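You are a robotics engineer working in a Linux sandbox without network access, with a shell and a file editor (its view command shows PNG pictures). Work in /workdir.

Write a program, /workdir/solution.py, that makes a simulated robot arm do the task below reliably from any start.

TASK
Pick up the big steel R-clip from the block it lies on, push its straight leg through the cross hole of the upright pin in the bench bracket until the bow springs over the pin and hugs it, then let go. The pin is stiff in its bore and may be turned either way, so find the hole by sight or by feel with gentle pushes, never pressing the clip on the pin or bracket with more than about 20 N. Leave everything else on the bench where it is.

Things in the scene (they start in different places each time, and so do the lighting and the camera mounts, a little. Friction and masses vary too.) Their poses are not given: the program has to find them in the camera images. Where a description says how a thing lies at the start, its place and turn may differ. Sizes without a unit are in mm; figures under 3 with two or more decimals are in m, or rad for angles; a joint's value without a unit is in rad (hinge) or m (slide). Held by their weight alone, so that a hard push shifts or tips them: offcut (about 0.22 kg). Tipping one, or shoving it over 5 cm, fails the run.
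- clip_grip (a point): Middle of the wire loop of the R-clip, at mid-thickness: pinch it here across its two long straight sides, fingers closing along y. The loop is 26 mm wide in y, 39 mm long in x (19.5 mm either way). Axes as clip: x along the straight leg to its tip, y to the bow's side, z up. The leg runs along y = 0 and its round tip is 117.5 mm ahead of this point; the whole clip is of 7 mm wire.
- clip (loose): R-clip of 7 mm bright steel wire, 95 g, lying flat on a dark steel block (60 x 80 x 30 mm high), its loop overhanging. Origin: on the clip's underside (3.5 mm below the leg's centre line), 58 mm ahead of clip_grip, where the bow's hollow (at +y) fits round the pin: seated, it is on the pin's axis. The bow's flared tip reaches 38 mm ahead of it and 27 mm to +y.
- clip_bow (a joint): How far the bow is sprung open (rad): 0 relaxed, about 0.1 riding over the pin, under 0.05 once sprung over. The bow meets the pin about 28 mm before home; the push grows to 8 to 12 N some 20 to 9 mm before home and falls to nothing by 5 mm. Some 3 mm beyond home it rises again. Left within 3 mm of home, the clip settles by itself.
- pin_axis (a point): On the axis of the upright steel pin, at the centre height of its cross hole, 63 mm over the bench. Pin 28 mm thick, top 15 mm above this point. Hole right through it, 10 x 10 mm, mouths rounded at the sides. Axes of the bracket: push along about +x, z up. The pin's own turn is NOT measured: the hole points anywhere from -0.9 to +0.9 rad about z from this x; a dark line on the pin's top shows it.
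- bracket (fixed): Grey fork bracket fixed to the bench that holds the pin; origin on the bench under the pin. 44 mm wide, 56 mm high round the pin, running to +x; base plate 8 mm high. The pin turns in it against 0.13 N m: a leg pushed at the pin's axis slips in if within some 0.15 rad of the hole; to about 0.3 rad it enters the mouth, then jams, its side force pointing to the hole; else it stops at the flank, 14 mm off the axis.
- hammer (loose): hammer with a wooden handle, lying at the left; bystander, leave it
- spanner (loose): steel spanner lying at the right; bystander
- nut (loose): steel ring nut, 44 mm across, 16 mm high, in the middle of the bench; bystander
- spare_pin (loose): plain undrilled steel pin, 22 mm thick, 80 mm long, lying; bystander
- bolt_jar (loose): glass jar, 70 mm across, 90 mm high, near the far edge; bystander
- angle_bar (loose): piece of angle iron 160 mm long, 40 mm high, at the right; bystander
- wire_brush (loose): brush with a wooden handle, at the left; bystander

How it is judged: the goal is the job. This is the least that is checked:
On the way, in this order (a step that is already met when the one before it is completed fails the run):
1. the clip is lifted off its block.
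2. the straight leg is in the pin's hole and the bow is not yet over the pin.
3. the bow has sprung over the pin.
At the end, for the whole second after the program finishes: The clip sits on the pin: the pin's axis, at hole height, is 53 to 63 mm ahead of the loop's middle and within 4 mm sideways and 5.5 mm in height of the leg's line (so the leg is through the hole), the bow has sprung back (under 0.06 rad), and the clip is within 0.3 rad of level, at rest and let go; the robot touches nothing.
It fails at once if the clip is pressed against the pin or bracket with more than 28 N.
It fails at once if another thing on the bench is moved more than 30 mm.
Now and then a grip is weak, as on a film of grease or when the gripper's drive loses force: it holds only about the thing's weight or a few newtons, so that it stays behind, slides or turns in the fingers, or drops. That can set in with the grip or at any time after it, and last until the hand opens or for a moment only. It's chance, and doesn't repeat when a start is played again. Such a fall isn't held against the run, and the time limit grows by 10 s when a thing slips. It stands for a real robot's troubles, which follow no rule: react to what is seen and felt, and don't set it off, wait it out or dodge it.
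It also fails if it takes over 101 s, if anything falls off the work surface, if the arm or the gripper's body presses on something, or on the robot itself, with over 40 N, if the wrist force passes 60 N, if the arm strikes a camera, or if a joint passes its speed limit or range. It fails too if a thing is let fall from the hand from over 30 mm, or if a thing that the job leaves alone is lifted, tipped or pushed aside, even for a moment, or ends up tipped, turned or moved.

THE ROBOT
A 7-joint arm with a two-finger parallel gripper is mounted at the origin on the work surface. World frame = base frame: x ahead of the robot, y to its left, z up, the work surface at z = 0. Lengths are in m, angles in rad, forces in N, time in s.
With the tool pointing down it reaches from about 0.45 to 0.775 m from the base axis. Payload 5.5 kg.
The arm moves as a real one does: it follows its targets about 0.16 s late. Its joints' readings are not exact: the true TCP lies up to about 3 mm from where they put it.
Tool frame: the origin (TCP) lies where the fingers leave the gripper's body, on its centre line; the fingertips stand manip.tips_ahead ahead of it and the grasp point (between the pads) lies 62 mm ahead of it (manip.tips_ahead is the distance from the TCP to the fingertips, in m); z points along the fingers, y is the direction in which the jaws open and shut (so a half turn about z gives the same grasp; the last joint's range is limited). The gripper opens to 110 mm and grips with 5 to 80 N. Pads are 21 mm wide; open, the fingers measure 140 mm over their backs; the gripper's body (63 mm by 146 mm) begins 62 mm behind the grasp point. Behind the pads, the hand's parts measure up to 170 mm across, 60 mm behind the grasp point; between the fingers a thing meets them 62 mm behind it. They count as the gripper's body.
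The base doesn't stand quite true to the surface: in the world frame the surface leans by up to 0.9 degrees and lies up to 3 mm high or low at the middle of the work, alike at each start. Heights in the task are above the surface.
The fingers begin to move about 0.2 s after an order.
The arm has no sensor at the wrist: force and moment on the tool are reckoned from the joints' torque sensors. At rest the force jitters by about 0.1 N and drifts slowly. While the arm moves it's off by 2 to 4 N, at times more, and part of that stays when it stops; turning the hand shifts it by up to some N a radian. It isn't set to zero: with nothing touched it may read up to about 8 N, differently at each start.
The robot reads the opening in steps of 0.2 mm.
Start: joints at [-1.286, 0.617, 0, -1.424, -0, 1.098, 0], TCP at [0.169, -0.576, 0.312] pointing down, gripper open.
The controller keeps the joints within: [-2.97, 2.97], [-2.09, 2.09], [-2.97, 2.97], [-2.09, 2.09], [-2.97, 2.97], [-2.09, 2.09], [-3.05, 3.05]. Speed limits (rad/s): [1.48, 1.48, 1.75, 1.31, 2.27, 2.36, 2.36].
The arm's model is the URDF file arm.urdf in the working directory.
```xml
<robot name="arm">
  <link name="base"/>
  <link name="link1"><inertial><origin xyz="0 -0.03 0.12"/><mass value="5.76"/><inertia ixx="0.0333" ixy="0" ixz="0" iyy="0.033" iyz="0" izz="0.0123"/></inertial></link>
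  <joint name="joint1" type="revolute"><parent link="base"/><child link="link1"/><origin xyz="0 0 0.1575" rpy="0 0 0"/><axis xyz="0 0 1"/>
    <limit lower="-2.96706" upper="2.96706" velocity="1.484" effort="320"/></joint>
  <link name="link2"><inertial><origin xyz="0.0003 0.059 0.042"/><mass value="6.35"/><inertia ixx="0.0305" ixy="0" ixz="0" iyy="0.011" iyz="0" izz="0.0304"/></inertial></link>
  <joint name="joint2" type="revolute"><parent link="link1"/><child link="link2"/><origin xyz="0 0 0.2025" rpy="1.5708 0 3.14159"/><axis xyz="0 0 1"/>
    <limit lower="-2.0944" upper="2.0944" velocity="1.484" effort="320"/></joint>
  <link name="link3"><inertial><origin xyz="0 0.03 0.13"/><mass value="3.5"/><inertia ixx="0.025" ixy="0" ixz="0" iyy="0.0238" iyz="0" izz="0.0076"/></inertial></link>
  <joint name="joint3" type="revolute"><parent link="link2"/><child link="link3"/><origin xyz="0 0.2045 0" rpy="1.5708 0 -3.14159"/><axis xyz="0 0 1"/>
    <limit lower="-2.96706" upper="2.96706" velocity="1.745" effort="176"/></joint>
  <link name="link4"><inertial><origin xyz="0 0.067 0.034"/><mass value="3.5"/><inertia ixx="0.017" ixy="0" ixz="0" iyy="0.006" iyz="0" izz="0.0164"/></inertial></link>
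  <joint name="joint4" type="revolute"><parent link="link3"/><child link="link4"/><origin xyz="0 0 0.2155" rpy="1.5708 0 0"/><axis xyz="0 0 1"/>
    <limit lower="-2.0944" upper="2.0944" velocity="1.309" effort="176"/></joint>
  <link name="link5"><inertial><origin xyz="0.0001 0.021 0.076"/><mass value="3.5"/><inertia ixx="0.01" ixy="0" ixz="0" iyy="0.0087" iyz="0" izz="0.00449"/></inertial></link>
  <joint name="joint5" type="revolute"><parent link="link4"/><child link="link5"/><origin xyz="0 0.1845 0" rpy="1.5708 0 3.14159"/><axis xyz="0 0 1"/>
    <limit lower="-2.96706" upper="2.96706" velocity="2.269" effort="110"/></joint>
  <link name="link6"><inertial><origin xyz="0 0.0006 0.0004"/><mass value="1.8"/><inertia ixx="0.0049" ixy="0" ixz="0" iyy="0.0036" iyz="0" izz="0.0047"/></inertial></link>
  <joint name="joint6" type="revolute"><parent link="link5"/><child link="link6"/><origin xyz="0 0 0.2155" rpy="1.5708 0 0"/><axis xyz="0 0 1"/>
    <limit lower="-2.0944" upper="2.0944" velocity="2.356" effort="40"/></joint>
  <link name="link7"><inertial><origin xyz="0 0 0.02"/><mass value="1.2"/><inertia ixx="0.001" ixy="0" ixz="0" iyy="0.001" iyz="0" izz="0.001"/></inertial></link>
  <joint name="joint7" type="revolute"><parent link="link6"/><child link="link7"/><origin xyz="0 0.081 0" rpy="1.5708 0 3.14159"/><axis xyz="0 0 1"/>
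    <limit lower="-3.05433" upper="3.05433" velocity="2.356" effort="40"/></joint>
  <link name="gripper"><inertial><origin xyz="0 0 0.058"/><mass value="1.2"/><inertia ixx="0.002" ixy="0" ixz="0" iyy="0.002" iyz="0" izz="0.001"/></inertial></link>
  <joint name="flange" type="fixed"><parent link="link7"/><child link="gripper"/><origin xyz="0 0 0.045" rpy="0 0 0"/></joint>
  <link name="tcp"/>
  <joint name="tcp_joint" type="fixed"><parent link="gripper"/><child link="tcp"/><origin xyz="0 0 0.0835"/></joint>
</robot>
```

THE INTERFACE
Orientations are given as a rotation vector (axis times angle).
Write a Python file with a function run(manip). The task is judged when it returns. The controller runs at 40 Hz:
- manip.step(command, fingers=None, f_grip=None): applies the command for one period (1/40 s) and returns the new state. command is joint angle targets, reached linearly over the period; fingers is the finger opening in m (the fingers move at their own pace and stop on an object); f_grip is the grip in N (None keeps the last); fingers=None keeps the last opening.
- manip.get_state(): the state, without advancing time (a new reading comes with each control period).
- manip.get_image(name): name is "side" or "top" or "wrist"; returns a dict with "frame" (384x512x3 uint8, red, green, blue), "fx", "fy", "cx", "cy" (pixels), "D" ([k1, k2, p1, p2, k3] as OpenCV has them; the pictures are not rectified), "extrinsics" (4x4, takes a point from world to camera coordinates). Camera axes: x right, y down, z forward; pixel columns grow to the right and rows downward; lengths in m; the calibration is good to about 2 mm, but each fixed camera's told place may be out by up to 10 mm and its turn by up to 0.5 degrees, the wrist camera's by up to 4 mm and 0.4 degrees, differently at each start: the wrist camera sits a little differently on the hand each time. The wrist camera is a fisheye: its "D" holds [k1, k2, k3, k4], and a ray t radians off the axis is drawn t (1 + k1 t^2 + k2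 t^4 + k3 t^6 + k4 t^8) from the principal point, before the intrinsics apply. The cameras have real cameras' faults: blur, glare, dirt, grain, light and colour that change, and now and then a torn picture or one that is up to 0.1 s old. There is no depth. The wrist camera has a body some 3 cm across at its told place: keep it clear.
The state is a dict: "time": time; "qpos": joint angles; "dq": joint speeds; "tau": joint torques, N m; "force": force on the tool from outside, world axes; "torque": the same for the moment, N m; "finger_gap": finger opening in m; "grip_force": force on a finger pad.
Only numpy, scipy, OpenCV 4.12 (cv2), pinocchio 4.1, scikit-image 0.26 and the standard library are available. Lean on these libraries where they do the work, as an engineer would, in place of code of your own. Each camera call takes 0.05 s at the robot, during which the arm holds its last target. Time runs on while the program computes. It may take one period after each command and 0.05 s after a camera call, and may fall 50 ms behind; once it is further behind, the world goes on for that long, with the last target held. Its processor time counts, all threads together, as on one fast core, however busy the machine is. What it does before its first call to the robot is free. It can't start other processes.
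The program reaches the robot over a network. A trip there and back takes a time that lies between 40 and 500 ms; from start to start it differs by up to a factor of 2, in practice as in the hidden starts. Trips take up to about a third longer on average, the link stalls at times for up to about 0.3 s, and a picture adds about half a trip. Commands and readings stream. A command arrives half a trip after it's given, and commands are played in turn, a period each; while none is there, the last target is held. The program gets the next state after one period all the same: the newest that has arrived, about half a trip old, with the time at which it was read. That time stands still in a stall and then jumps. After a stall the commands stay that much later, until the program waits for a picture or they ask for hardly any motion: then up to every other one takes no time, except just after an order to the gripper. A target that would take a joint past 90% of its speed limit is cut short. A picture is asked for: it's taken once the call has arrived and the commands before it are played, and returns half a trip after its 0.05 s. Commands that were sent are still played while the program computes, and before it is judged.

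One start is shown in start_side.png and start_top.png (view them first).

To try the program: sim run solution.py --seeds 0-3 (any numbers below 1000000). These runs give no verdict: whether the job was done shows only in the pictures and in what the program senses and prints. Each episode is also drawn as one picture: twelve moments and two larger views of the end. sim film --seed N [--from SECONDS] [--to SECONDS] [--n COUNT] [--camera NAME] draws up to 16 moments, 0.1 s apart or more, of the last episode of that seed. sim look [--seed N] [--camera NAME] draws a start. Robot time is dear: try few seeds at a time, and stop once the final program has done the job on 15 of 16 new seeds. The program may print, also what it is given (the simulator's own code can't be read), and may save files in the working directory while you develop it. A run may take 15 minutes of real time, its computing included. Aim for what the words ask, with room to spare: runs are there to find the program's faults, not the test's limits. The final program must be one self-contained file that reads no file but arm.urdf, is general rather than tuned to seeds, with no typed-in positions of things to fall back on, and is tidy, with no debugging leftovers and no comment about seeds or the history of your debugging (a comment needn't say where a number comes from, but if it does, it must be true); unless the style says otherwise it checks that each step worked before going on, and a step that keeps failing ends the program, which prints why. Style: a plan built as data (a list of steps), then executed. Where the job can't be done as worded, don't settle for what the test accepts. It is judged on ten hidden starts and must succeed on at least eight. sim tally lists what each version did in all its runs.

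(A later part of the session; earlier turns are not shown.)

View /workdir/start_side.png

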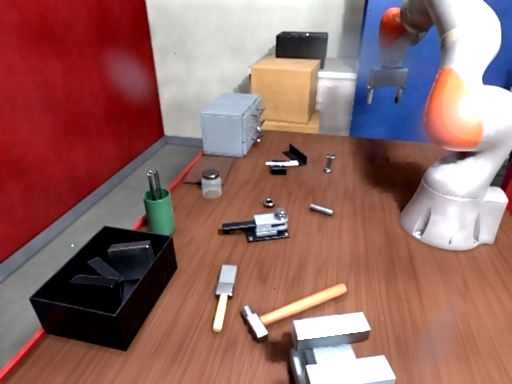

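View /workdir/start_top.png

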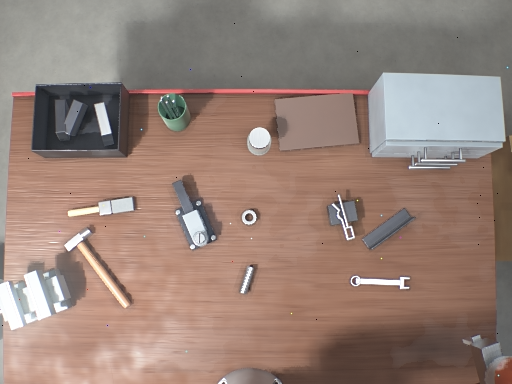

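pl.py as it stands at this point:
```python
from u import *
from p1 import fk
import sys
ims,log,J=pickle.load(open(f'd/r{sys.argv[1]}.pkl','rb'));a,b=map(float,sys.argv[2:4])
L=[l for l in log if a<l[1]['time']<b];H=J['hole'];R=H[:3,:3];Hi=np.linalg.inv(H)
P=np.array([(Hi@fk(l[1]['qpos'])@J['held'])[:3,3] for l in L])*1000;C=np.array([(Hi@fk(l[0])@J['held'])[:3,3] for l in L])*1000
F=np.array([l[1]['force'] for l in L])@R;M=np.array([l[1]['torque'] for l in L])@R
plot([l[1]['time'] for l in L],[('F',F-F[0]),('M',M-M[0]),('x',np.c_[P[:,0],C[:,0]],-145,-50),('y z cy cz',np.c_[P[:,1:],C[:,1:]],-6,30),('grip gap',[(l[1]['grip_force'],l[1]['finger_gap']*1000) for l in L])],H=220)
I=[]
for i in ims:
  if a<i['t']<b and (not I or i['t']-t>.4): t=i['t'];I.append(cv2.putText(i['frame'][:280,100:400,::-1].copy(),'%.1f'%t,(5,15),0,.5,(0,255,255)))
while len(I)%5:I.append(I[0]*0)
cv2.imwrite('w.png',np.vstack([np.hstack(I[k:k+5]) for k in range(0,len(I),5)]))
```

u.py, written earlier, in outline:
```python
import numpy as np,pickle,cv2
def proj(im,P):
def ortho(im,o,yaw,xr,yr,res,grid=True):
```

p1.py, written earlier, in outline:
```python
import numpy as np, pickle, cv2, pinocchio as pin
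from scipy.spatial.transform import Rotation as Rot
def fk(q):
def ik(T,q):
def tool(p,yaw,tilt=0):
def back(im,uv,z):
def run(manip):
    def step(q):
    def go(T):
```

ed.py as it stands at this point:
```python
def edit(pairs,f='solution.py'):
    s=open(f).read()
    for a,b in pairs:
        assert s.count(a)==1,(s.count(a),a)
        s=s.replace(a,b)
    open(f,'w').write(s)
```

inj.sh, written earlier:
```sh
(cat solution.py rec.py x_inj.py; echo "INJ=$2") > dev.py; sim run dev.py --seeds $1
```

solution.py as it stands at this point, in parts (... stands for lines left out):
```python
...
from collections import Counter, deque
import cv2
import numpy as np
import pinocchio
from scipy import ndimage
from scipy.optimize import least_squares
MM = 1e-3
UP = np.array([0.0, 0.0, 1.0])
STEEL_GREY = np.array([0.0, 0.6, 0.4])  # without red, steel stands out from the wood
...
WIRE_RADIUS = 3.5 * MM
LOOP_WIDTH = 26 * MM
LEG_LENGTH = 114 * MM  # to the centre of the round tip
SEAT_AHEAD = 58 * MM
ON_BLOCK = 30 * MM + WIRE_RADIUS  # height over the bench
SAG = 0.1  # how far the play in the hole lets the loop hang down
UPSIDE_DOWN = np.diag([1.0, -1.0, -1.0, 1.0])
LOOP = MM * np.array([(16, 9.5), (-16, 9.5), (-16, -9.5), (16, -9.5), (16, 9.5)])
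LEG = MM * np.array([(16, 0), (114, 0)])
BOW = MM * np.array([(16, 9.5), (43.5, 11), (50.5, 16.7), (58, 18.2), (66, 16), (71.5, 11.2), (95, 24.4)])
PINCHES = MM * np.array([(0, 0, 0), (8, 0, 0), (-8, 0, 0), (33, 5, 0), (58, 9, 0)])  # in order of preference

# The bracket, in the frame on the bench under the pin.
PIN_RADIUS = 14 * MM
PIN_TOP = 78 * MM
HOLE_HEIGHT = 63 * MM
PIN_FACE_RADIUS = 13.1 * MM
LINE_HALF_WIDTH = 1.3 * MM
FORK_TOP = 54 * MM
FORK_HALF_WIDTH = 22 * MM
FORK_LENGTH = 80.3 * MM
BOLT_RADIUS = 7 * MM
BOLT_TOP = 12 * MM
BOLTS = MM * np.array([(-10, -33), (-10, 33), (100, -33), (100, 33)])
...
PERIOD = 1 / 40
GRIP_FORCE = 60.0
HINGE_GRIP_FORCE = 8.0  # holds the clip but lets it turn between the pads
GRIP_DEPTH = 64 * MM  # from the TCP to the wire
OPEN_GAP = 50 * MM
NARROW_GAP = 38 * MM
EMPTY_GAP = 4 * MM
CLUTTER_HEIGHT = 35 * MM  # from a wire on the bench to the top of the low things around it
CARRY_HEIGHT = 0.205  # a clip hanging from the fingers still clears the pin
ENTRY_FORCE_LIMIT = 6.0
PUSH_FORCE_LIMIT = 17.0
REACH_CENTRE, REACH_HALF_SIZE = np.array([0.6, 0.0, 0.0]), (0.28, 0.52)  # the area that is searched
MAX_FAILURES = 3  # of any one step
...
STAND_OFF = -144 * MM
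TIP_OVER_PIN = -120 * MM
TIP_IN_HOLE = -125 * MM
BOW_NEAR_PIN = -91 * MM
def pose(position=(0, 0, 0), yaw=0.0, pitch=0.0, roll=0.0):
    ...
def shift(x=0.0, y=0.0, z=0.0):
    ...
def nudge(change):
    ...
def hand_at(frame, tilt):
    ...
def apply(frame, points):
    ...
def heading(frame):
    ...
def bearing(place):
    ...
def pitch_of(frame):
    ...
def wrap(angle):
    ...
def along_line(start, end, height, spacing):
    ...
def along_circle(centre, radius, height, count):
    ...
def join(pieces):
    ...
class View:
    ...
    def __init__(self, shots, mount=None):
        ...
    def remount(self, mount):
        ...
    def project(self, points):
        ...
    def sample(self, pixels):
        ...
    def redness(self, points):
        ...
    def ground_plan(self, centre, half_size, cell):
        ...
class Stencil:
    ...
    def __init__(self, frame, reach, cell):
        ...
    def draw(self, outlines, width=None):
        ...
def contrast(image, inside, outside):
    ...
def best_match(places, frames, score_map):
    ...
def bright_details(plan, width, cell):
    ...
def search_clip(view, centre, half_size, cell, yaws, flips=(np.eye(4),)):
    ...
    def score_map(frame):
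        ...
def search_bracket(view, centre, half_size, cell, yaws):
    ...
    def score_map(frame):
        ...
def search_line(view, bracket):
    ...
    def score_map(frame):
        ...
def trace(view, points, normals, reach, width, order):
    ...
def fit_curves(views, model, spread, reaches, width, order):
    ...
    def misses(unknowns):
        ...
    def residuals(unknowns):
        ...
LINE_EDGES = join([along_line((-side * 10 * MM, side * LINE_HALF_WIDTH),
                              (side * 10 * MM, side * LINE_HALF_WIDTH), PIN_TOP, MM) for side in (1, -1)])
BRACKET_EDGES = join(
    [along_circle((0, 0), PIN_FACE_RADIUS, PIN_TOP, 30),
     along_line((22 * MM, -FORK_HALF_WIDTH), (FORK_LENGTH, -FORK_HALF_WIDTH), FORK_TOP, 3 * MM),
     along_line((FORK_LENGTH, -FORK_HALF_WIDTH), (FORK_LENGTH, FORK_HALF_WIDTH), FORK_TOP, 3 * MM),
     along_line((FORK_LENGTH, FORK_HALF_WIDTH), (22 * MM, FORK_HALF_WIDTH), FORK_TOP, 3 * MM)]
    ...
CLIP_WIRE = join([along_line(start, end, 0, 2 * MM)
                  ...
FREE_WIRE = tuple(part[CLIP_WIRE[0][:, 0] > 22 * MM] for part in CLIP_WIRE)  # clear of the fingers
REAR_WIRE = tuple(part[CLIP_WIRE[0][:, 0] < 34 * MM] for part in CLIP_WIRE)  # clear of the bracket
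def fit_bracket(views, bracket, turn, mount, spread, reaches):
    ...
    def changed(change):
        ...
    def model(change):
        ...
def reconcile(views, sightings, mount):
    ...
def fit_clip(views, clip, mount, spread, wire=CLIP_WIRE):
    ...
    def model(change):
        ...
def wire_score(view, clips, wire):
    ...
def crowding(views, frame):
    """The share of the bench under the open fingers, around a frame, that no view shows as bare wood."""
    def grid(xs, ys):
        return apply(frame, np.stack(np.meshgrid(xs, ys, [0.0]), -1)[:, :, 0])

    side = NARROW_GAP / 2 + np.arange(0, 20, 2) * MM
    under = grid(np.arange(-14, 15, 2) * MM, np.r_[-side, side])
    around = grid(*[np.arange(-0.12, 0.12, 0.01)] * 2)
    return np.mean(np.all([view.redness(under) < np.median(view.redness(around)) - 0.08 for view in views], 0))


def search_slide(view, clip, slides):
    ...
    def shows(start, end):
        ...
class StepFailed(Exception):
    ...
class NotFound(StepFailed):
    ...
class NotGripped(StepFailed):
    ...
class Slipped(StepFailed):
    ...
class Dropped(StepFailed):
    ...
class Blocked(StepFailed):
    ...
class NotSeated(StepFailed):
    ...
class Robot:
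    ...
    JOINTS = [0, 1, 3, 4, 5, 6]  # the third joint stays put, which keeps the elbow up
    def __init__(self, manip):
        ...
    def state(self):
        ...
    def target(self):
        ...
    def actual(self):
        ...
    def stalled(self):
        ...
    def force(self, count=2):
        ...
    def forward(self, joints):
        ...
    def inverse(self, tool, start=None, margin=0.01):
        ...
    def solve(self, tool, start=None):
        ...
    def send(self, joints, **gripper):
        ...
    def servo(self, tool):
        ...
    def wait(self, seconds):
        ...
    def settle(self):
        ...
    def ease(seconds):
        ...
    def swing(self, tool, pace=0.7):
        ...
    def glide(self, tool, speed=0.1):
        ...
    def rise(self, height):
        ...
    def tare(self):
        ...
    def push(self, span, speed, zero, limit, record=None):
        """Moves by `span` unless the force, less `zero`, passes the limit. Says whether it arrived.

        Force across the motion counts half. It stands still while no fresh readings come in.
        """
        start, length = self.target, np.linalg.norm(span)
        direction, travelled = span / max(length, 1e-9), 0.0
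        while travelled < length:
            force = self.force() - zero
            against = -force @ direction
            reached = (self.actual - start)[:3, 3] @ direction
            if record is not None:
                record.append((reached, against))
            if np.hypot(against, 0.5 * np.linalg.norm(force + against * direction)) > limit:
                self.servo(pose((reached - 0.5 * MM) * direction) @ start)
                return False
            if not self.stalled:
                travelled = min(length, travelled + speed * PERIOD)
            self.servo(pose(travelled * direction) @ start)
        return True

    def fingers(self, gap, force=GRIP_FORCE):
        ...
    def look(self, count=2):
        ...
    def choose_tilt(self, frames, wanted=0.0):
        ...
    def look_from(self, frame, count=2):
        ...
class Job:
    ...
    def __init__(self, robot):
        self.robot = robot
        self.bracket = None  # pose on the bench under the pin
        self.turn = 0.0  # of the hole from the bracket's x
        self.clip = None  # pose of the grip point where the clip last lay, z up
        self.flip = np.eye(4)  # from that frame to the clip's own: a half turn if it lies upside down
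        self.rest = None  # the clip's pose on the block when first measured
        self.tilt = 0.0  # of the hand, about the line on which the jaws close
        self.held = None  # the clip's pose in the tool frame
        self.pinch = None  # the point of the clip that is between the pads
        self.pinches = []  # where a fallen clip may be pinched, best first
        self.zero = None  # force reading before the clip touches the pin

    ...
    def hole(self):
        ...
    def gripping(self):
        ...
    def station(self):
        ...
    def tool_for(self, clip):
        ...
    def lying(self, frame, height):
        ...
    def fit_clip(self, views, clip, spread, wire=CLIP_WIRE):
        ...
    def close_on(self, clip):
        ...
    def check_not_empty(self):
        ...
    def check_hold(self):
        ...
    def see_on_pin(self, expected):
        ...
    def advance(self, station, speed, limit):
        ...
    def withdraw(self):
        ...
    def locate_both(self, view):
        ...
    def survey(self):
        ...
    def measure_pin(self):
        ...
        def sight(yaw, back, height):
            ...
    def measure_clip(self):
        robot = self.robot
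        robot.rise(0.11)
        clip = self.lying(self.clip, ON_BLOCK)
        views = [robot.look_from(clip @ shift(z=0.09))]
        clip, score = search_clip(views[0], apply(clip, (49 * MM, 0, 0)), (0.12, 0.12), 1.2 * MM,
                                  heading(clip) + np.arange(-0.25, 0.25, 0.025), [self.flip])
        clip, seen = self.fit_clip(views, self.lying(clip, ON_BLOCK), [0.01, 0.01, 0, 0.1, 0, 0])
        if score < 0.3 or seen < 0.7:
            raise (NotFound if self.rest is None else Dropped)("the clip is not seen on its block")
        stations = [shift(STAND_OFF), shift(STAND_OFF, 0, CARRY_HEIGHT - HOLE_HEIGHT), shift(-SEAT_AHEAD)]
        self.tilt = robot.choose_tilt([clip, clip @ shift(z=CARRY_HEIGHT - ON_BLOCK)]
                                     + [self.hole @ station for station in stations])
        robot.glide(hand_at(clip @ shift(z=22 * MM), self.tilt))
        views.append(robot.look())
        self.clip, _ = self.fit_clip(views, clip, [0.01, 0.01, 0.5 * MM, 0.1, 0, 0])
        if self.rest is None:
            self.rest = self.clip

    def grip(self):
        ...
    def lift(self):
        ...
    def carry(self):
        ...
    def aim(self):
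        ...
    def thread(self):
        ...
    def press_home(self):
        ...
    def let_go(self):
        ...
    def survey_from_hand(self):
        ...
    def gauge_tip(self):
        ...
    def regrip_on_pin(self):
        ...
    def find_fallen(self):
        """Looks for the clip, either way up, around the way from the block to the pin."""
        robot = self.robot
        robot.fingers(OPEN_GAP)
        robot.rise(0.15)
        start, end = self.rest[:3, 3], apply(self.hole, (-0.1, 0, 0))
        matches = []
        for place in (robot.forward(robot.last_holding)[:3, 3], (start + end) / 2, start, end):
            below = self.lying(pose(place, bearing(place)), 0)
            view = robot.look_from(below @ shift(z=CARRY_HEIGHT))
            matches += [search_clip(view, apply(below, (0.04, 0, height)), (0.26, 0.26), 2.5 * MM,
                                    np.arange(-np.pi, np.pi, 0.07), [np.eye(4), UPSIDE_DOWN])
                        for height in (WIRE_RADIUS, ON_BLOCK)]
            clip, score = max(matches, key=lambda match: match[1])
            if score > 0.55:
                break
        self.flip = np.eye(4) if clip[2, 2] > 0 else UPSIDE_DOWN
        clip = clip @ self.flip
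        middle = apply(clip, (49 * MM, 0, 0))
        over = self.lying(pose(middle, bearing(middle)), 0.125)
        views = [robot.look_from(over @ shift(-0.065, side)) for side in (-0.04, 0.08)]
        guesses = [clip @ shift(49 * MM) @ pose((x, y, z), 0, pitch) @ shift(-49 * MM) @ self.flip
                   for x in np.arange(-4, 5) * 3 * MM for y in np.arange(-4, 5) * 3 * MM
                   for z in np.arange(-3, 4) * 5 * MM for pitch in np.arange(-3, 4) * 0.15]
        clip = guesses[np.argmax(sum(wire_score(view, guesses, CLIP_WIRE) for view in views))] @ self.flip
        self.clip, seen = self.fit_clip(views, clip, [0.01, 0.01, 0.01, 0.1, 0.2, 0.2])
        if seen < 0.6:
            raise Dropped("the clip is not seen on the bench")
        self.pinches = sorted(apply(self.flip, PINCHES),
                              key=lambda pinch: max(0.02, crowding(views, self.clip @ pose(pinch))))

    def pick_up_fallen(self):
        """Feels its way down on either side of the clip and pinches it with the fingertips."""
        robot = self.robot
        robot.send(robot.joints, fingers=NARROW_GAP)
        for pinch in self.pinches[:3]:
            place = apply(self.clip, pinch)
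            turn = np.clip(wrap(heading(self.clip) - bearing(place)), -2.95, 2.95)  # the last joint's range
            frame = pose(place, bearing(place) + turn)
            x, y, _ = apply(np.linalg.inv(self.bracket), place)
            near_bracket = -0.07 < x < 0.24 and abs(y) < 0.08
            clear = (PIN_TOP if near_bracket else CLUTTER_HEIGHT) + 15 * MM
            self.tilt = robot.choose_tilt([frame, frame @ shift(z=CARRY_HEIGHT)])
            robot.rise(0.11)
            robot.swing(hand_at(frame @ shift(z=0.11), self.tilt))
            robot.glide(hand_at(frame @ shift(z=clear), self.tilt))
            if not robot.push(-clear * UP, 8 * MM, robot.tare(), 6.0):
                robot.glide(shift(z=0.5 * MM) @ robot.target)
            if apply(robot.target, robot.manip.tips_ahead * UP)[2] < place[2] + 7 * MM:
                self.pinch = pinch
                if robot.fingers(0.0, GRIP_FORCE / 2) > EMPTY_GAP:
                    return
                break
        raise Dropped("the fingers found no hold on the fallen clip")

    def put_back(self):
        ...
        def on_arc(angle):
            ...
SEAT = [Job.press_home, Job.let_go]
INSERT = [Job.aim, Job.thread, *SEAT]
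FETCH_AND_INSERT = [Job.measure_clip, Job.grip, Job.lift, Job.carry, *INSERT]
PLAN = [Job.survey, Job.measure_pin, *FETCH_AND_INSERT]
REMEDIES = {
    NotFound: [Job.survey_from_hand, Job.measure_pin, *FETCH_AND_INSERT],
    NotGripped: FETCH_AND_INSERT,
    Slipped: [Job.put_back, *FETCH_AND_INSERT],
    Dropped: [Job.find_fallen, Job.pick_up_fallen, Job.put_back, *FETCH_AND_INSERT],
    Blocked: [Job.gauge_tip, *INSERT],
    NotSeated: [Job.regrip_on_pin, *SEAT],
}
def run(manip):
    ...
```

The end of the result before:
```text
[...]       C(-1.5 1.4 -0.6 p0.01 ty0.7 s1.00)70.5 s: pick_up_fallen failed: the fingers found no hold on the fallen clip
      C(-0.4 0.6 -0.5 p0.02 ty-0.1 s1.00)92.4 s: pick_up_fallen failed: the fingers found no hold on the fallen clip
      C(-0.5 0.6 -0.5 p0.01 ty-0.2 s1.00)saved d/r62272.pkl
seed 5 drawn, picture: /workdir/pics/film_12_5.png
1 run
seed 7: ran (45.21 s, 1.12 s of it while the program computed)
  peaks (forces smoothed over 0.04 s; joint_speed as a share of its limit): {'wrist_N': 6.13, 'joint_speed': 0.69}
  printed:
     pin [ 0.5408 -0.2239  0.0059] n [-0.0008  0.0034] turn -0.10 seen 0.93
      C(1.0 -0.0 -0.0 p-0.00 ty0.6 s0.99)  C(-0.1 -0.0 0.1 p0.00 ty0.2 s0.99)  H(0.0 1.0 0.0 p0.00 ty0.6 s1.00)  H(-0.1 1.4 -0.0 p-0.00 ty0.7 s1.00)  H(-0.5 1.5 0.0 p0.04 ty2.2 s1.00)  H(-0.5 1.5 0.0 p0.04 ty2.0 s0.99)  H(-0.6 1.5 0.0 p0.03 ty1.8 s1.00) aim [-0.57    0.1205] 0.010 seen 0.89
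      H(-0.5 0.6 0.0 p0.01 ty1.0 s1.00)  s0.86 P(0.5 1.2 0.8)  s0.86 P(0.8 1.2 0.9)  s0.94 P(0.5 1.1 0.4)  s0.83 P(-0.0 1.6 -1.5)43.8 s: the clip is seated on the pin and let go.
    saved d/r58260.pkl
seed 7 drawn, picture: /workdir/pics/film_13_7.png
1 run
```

```bash
cd /workdir; python pl.py 62272 18 80; python - <<'E'
from u import *
import p1
ims,log,J=pickle.load(open('d/r62272.pkl','rb'));print(J['clip'],J['flip'],J['tilt'])
L=[l for l in log if 17<l[1]['time']<72];Ci=np.linalg.inv(J['clip'])
plot([l[1]['time'] for l in L],[('tips',[(Ci@p1.fk(l[1]['qpos'])@[0,0,.074,1])[:3]*1000 for l in L],-20,70),('F',[l[1]['force'] for l in L]),('g',[(l[1]['grip_force'],l[1]['finger_gap']*1000) for l in L])])
print([(l[1]['time'],round(l[1]['grip_force'],1)) for l in log if 18<l[1]['time']<23 and l[1]['grip_force']<58])
E
```

View /workdir/w.png

View /workdir/m.png

```text
[[ 0.9442  0.3293 -0.0051  0.4929]
 [-0.329   0.9438  0.0309  0.2131]
 [ 0.015  -0.0275  0.9995  0.0029]
 [ 0.      0.      0.      1.    ]] [[ 1.  0.  0.  0.]
 [ 0. -1.  0.  0.]
 [ 0.  0. -1.  0.]
 [ 0.  0.  0.  1.]] 0.0
[(18.0333, 0.0), (18.0583, 0.0), (18.0833, 0.0), (18.1, 0.0), (18.1333, 0.0), (18.15, 0.0), (18.1833, 0.0), (18.2, 0.0), (18.2333, 0.0), (18.2583, 0.0), (18.2833, 0.0), (18.3083, 0.0), (20.7917, 18.9), (20.8167, 11.7)]
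```

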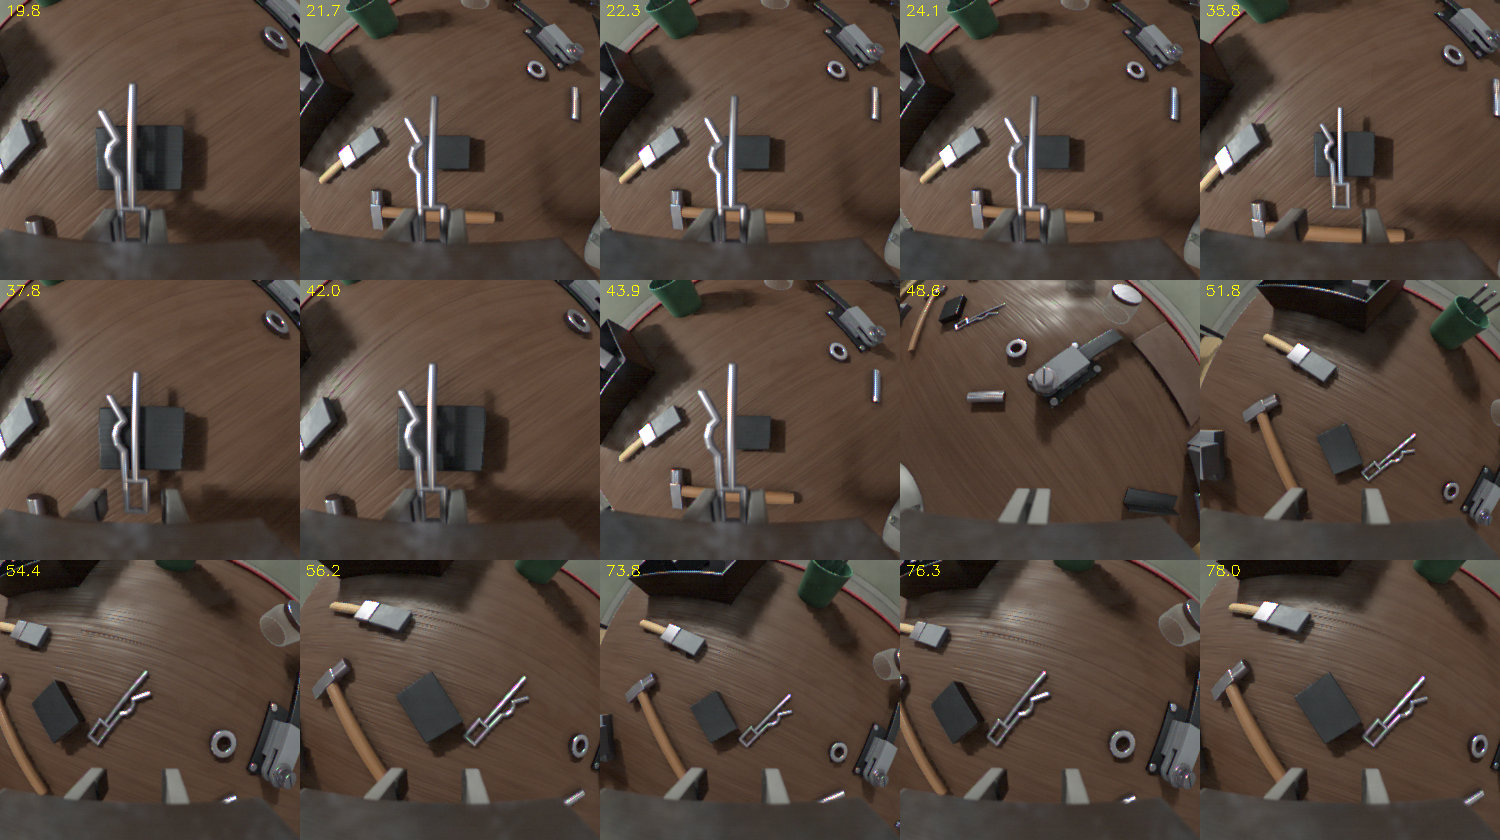

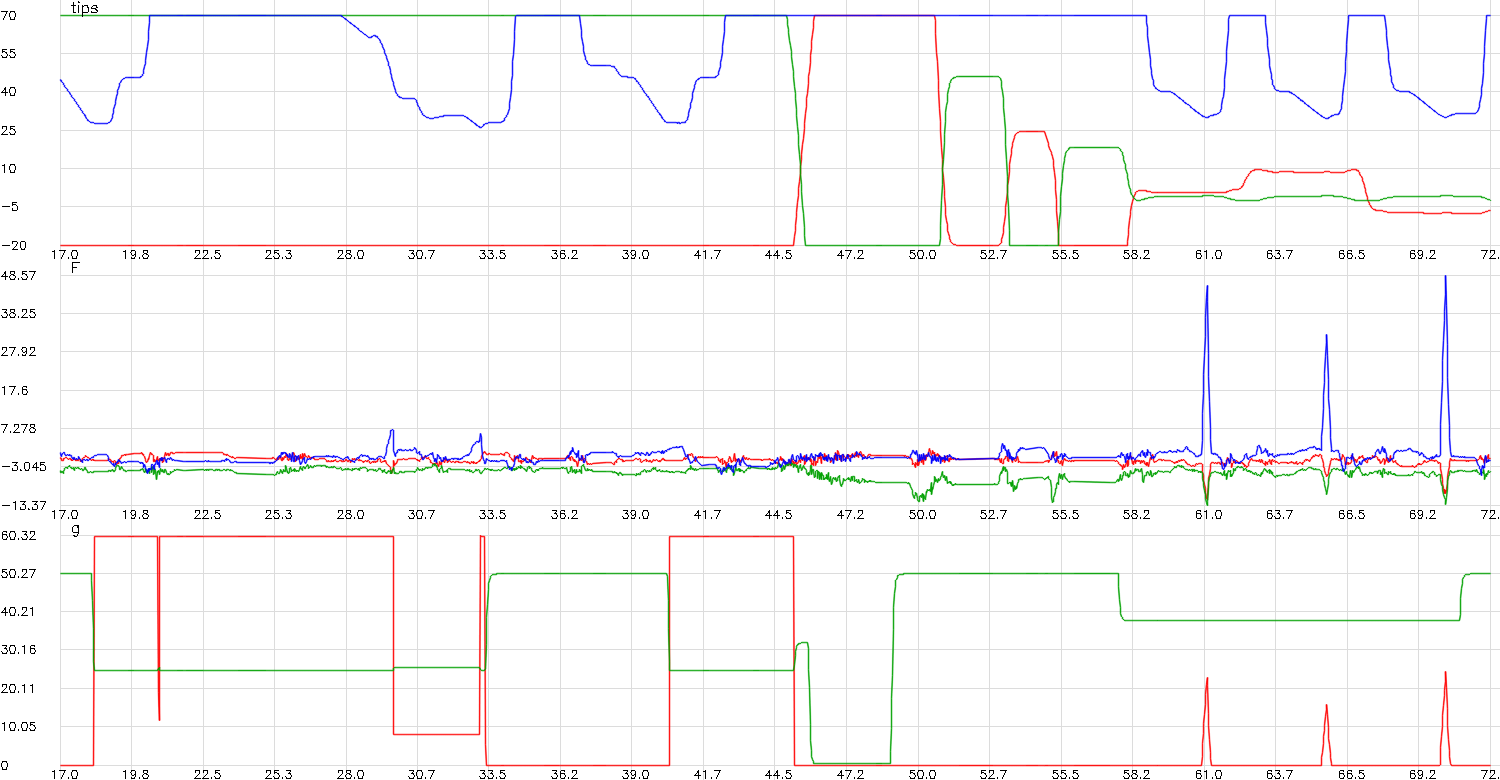

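```bash
cd /workdir; cat > t5.py <<'E'
from u import *
from solution import *
ims,log,J=pickle.load(open('d/r62272.pkl','rb'))
W=[[i for i in ims if abs(i['t']-t)<.3][0] for t in (54.4,56.2)];V=[View([i],J['told']).remount(J['mount']) for i in W]
c=J['clip'];print([crowding(V,c@pose(p)) for p in apply(J['flip'],PINCHES)])
g=apply(c,np.stack(np.meshgrid(np.arange(-.1,.14,.0004),np.arange(.1,-.1,-.0004),[0.]),-1)[:,:,0])
A=[ortho(dict(i,extrinsics=v.to_camera),c[:3,3],heading(c),(-100,140),(-100,100),.4) for i,v in zip(W,V)]
B=[cv2.cvtColor((v.redness(g)*400+100).clip(0,255).astype('u1'),8)[:500,:600] for v in V];print([np.median(v.redness(g)) for v in V])
cv2.imwrite('w.png',np.vstack([np.hstack(A),np.hstack(B)]))
E
python t5.py
```

View /workdir/w.png

```text
[np.float64(0.013333333333333334), np.float64(0.0), np.float64(0.023333333333333334), np.float64(0.0), np.float64(0.0)]
[np.float32(0.19684702), np.float32(0.21169779)]
```

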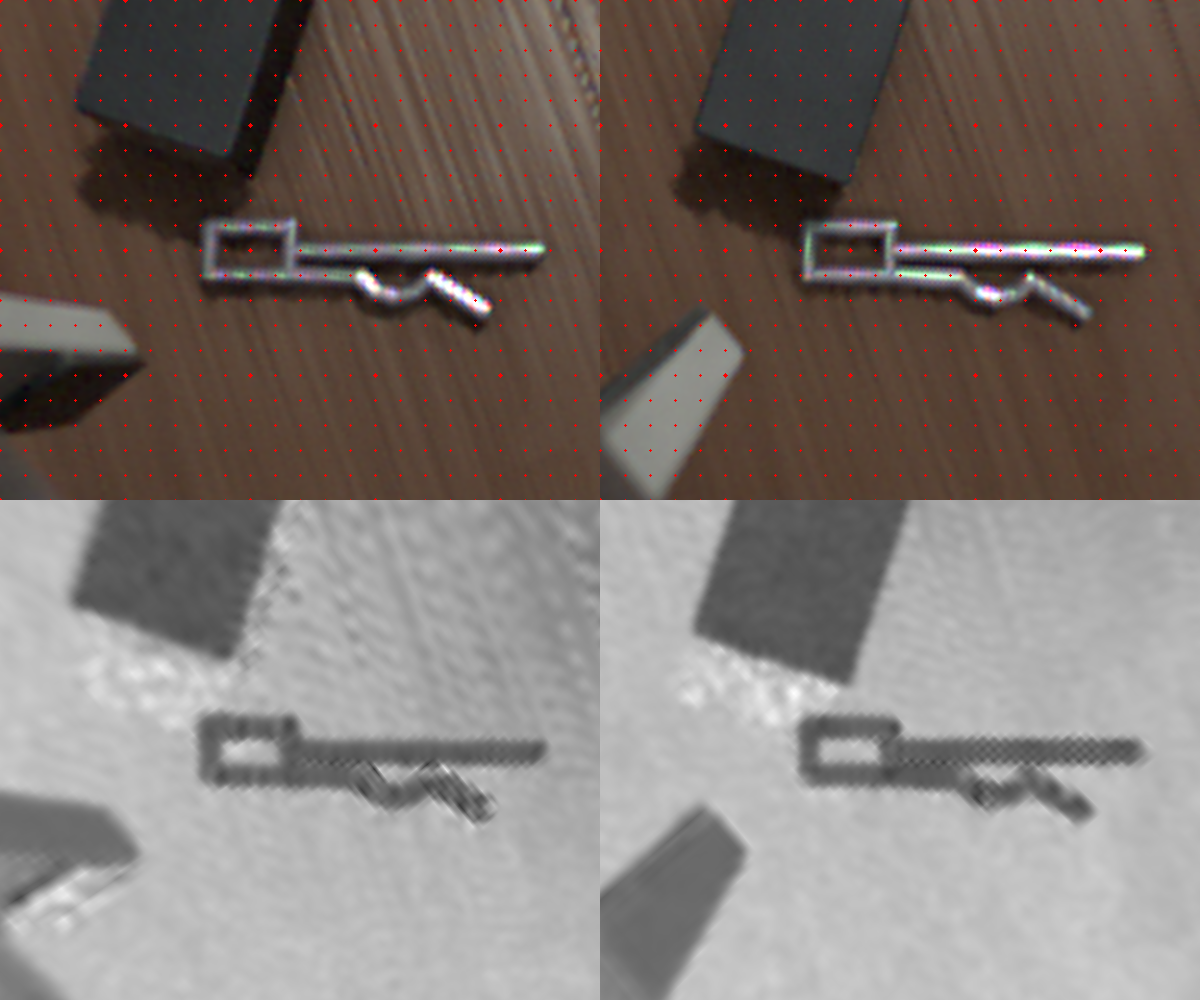

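```bash
cd /workdir; python - <<'E'
from ed import edit
edit([
("(0, 0, 0), (8, 0, 0), (-8, 0, 0), (33","(0, 0, 0), (33"),
("self.pinches[:3]","self.pinches"),
('''    """The share of the bench under the open fingers, around a frame, that no view shows as bare wood."""
    def grid(xs, ys):
        return apply(frame, np.stack(np.meshgrid(xs, ys, [0.0]), -1)[:, :, 0])

    side = NARROW_GAP / 2 + np.arange(0, 20, 2) * MM
    under = grid(np.arange(-14, 15, 2) * MM, np.r_[-side, side])
    around = grid(*[np.arange(-0.12, 0.12, 0.01)] * 2)
    return np.mean(np.all([view.redness(under) < np.median(view.redness(around)) - 0.08 for view in views], 0))
''','''    """The share of the bench under the open fingers, around a frame, that does not look like bare wood."""
    def grid(xs, ys):
        return apply(frame, np.stack(np.meshgrid(xs, ys, [0.0]), -1)[:, :, 0])

    side = NARROW_GAP / 2 + np.arange(0, 28, 2) * MM
    under = grid(np.arange(-18, 19, 2) * MM, np.r_[-side, side])
    around = grid(*[np.arange(-0.12, 0.12, 0.01)] * 2)
    return np.mean([view.redness(under) < np.median(view.redness(around)) - 0.08 for view in views])
'''),
("max(0.02, crowding","max(0.01, crowding"),
('''            if not robot.push(-clear * UP, 8 * MM, robot.tare(), 6.0):
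                robot.glide(shift(z=0.5 * MM) @ robot.target)
''','''            robot.push(-clear * UP, 5 * MM, robot.tare(), 6.0)
'''),
("(reached - 0.5 * MM) * direction","(reached - 1.2 * MM) * direction"),
('''        stations = [shift(STAND_OFF), ''','''        if self.rest is not None and np.linalg.norm((clip - self.rest)[:3, 3]) > 14 * MM:
            if crowding(views, clip) > 0.01:
                raise Dropped("the loop no longer overhangs the block")
        stations = [shift(STAND_OFF), '''),
])
E
python t5.py; sh inj.sh 5 "('carry',1.0,.5,dict(fingers=.032))"; sh inj.sh 7 "('carry',.1,99,dict(fingers=.02592,f_grip=5.))"
```

```text
[np.float64(0.12969924812030076), np.float64(0.0018796992481203006), np.float64(0.0)]
[np.float32(0.19684702), np.float32(0.21169779)]
seed 5: ran (118.47 s, 4.41 s of it while the program computed)
  peaks (forces smoothed over 0.04 s; joint_speed as a share of its limit): {'wrist_N': 44.21, 'joint_speed': 0.69}
  printed:
     pin [ 0.543  -0.0807  0.0038] n [-0.0012 -0.0007] turn 0.85 seen 0.91
      C(1.6 0.2 0.0 p0.00 ty0.7 s0.99)  C(-0.2 -0.3 -0.4 p0.00 ty0.0 s0.99)  H(-0.5 -0.0 0.0 p0.01 ty0.6 s1.00)  H(-0.9 1.0 -0.0 p0.18 ty1.8 s1.00)  H(-0.9 1.0 0.0 p0.17 ty1.7 s1.00)21.9 s: lift failed: the clip has moved in the fingers
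      H(0.4 0.2 -2.4 p0.06 ty3.1 s1.00)  C(1.0 -0.1 -0.0 p-0.00 ty0.9 s0.99)  C(-0.3 -0.2 -0.3 p0.00 ty-0.0 s0.99)  H(-0.5 -0.1 0.0 p0.01 ty0.6 s1.00)  H(-0.4 0.2 0.0 p-0.00 ty0.6 s1.00)48.8 s: carry failed: the fingers are empty
      C(0.4 0.8 -0.6 p0.01 ty1.3 s1.00)  H(0.2 -1.7 -0.6 p-0.07 ty0.6 s0.70)  C(0.1 0.5 0.0 p0.00 ty-0.8 s0.99)  C(-0.2 0.2 0.3 p0.00 ty-0.1 s0.99)  H(-0.7 -0.6 -0.0 p-0.00 ty-0.3 s1.00)  H(-0.7 -0.7 0.0 p0.01 ty-0.3 s1.00)  H(-1.1 -0.9 -0.0 p-0.06 ty0.0 s1.00)  H(-0.9 -0.9 0.0 p-0.08 ty-0.0 s1.00)  H(-1.0 -0.8 0.0 p-0.06 ty0.0 s1.00) aim [-0.8635  0.1366] -0.004 seen 0.82
      H(-0.8 -0.8 0.0 p-0.07 ty-0.0 s1.00)  s0.91 P(0.4 0.7 -2.2)  s0.91 P(0.5 0.5 -2.3)  s0.93 P(0.4 0.6 -2.3)  s0.89  s0.89 P(3.0 0.8 -1.8)117.0 s: the clip is seated on the pin and let go.
    saved d/r62272.pkl
seed 5 drawn, picture: /workdir/pics/film_14_5.png
1 run
seed 7: stopped at 101.01 s: out of time (101.01 s, 4.41 s of it while the program computed)
  peaks (forces smoothed over 0.04 s; joint_speed as a share of its limit): {'wrist_N': 34.45, 'joint_speed': 0.69}
  printed:
     pin [ 0.5408 -0.2239  0.0059] n [-0.0007  0.0031] turn -0.10 seen 0.93
      C(1.0 -0.0 0.0 p-0.00 ty0.6 s0.99)  C(-0.2 -0.0 0.1 p0.00 ty0.2 s0.99)  H(0.0 1.0 0.0 p0.00 ty0.6 s1.00)  H(-0.1 1.4 0.0 p0.00 ty0.7 s1.00)  H(1.3 0.1 -0.0 p0.00 ty0.1 s0.07)  H(0.9 0.1 0.0 p0.00 ty0.1 s0.07)22.8 s: carry failed: the clip has moved in the fingers
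      H(-0.0 0.0 -0.2 p0.00 ty0.0 s0.20)  C(2.2 -1.2 -0.0 p0.00 ty2.5 s0.51)39.9 s: measure_clip failed: the clip is not seen on its block
      C(-1.4 -1.9 -0.7 p0.00 ty0.6 s0.99)  H(1.5 0.2 -0.6 p0.03 ty2.3 s0.66)  C(0.5 0.2 -0.0 p-0.00 ty-0.1 s0.99)  C(-0.2 -0.1 0.1 p0.00 ty0.3 s0.99)  H(-0.0 0.9 0.0 p-0.00 ty0.7 s1.00)  H(-0.0 1.2 0.0 p-0.01 ty0.9 s1.00)  H(-0.7 1.3 0.0 p-0.00 ty1.0 s1.00)  H(-0.8 1.3 0.0 p-0.00 ty0.8 s0.98)  H(-0.8 1.3 0.0 p-0.00 ty0.7 s0.99) aim [-0.6326  0.1124] 0.010 seen 0.89
      H(-0.7 1.0 0.0 p0.00 ty0.4 s0.99)saved d/r58260.pkl
seed 7 drawn, picture: /workdir/pics/film_15_7.png
1 run
```

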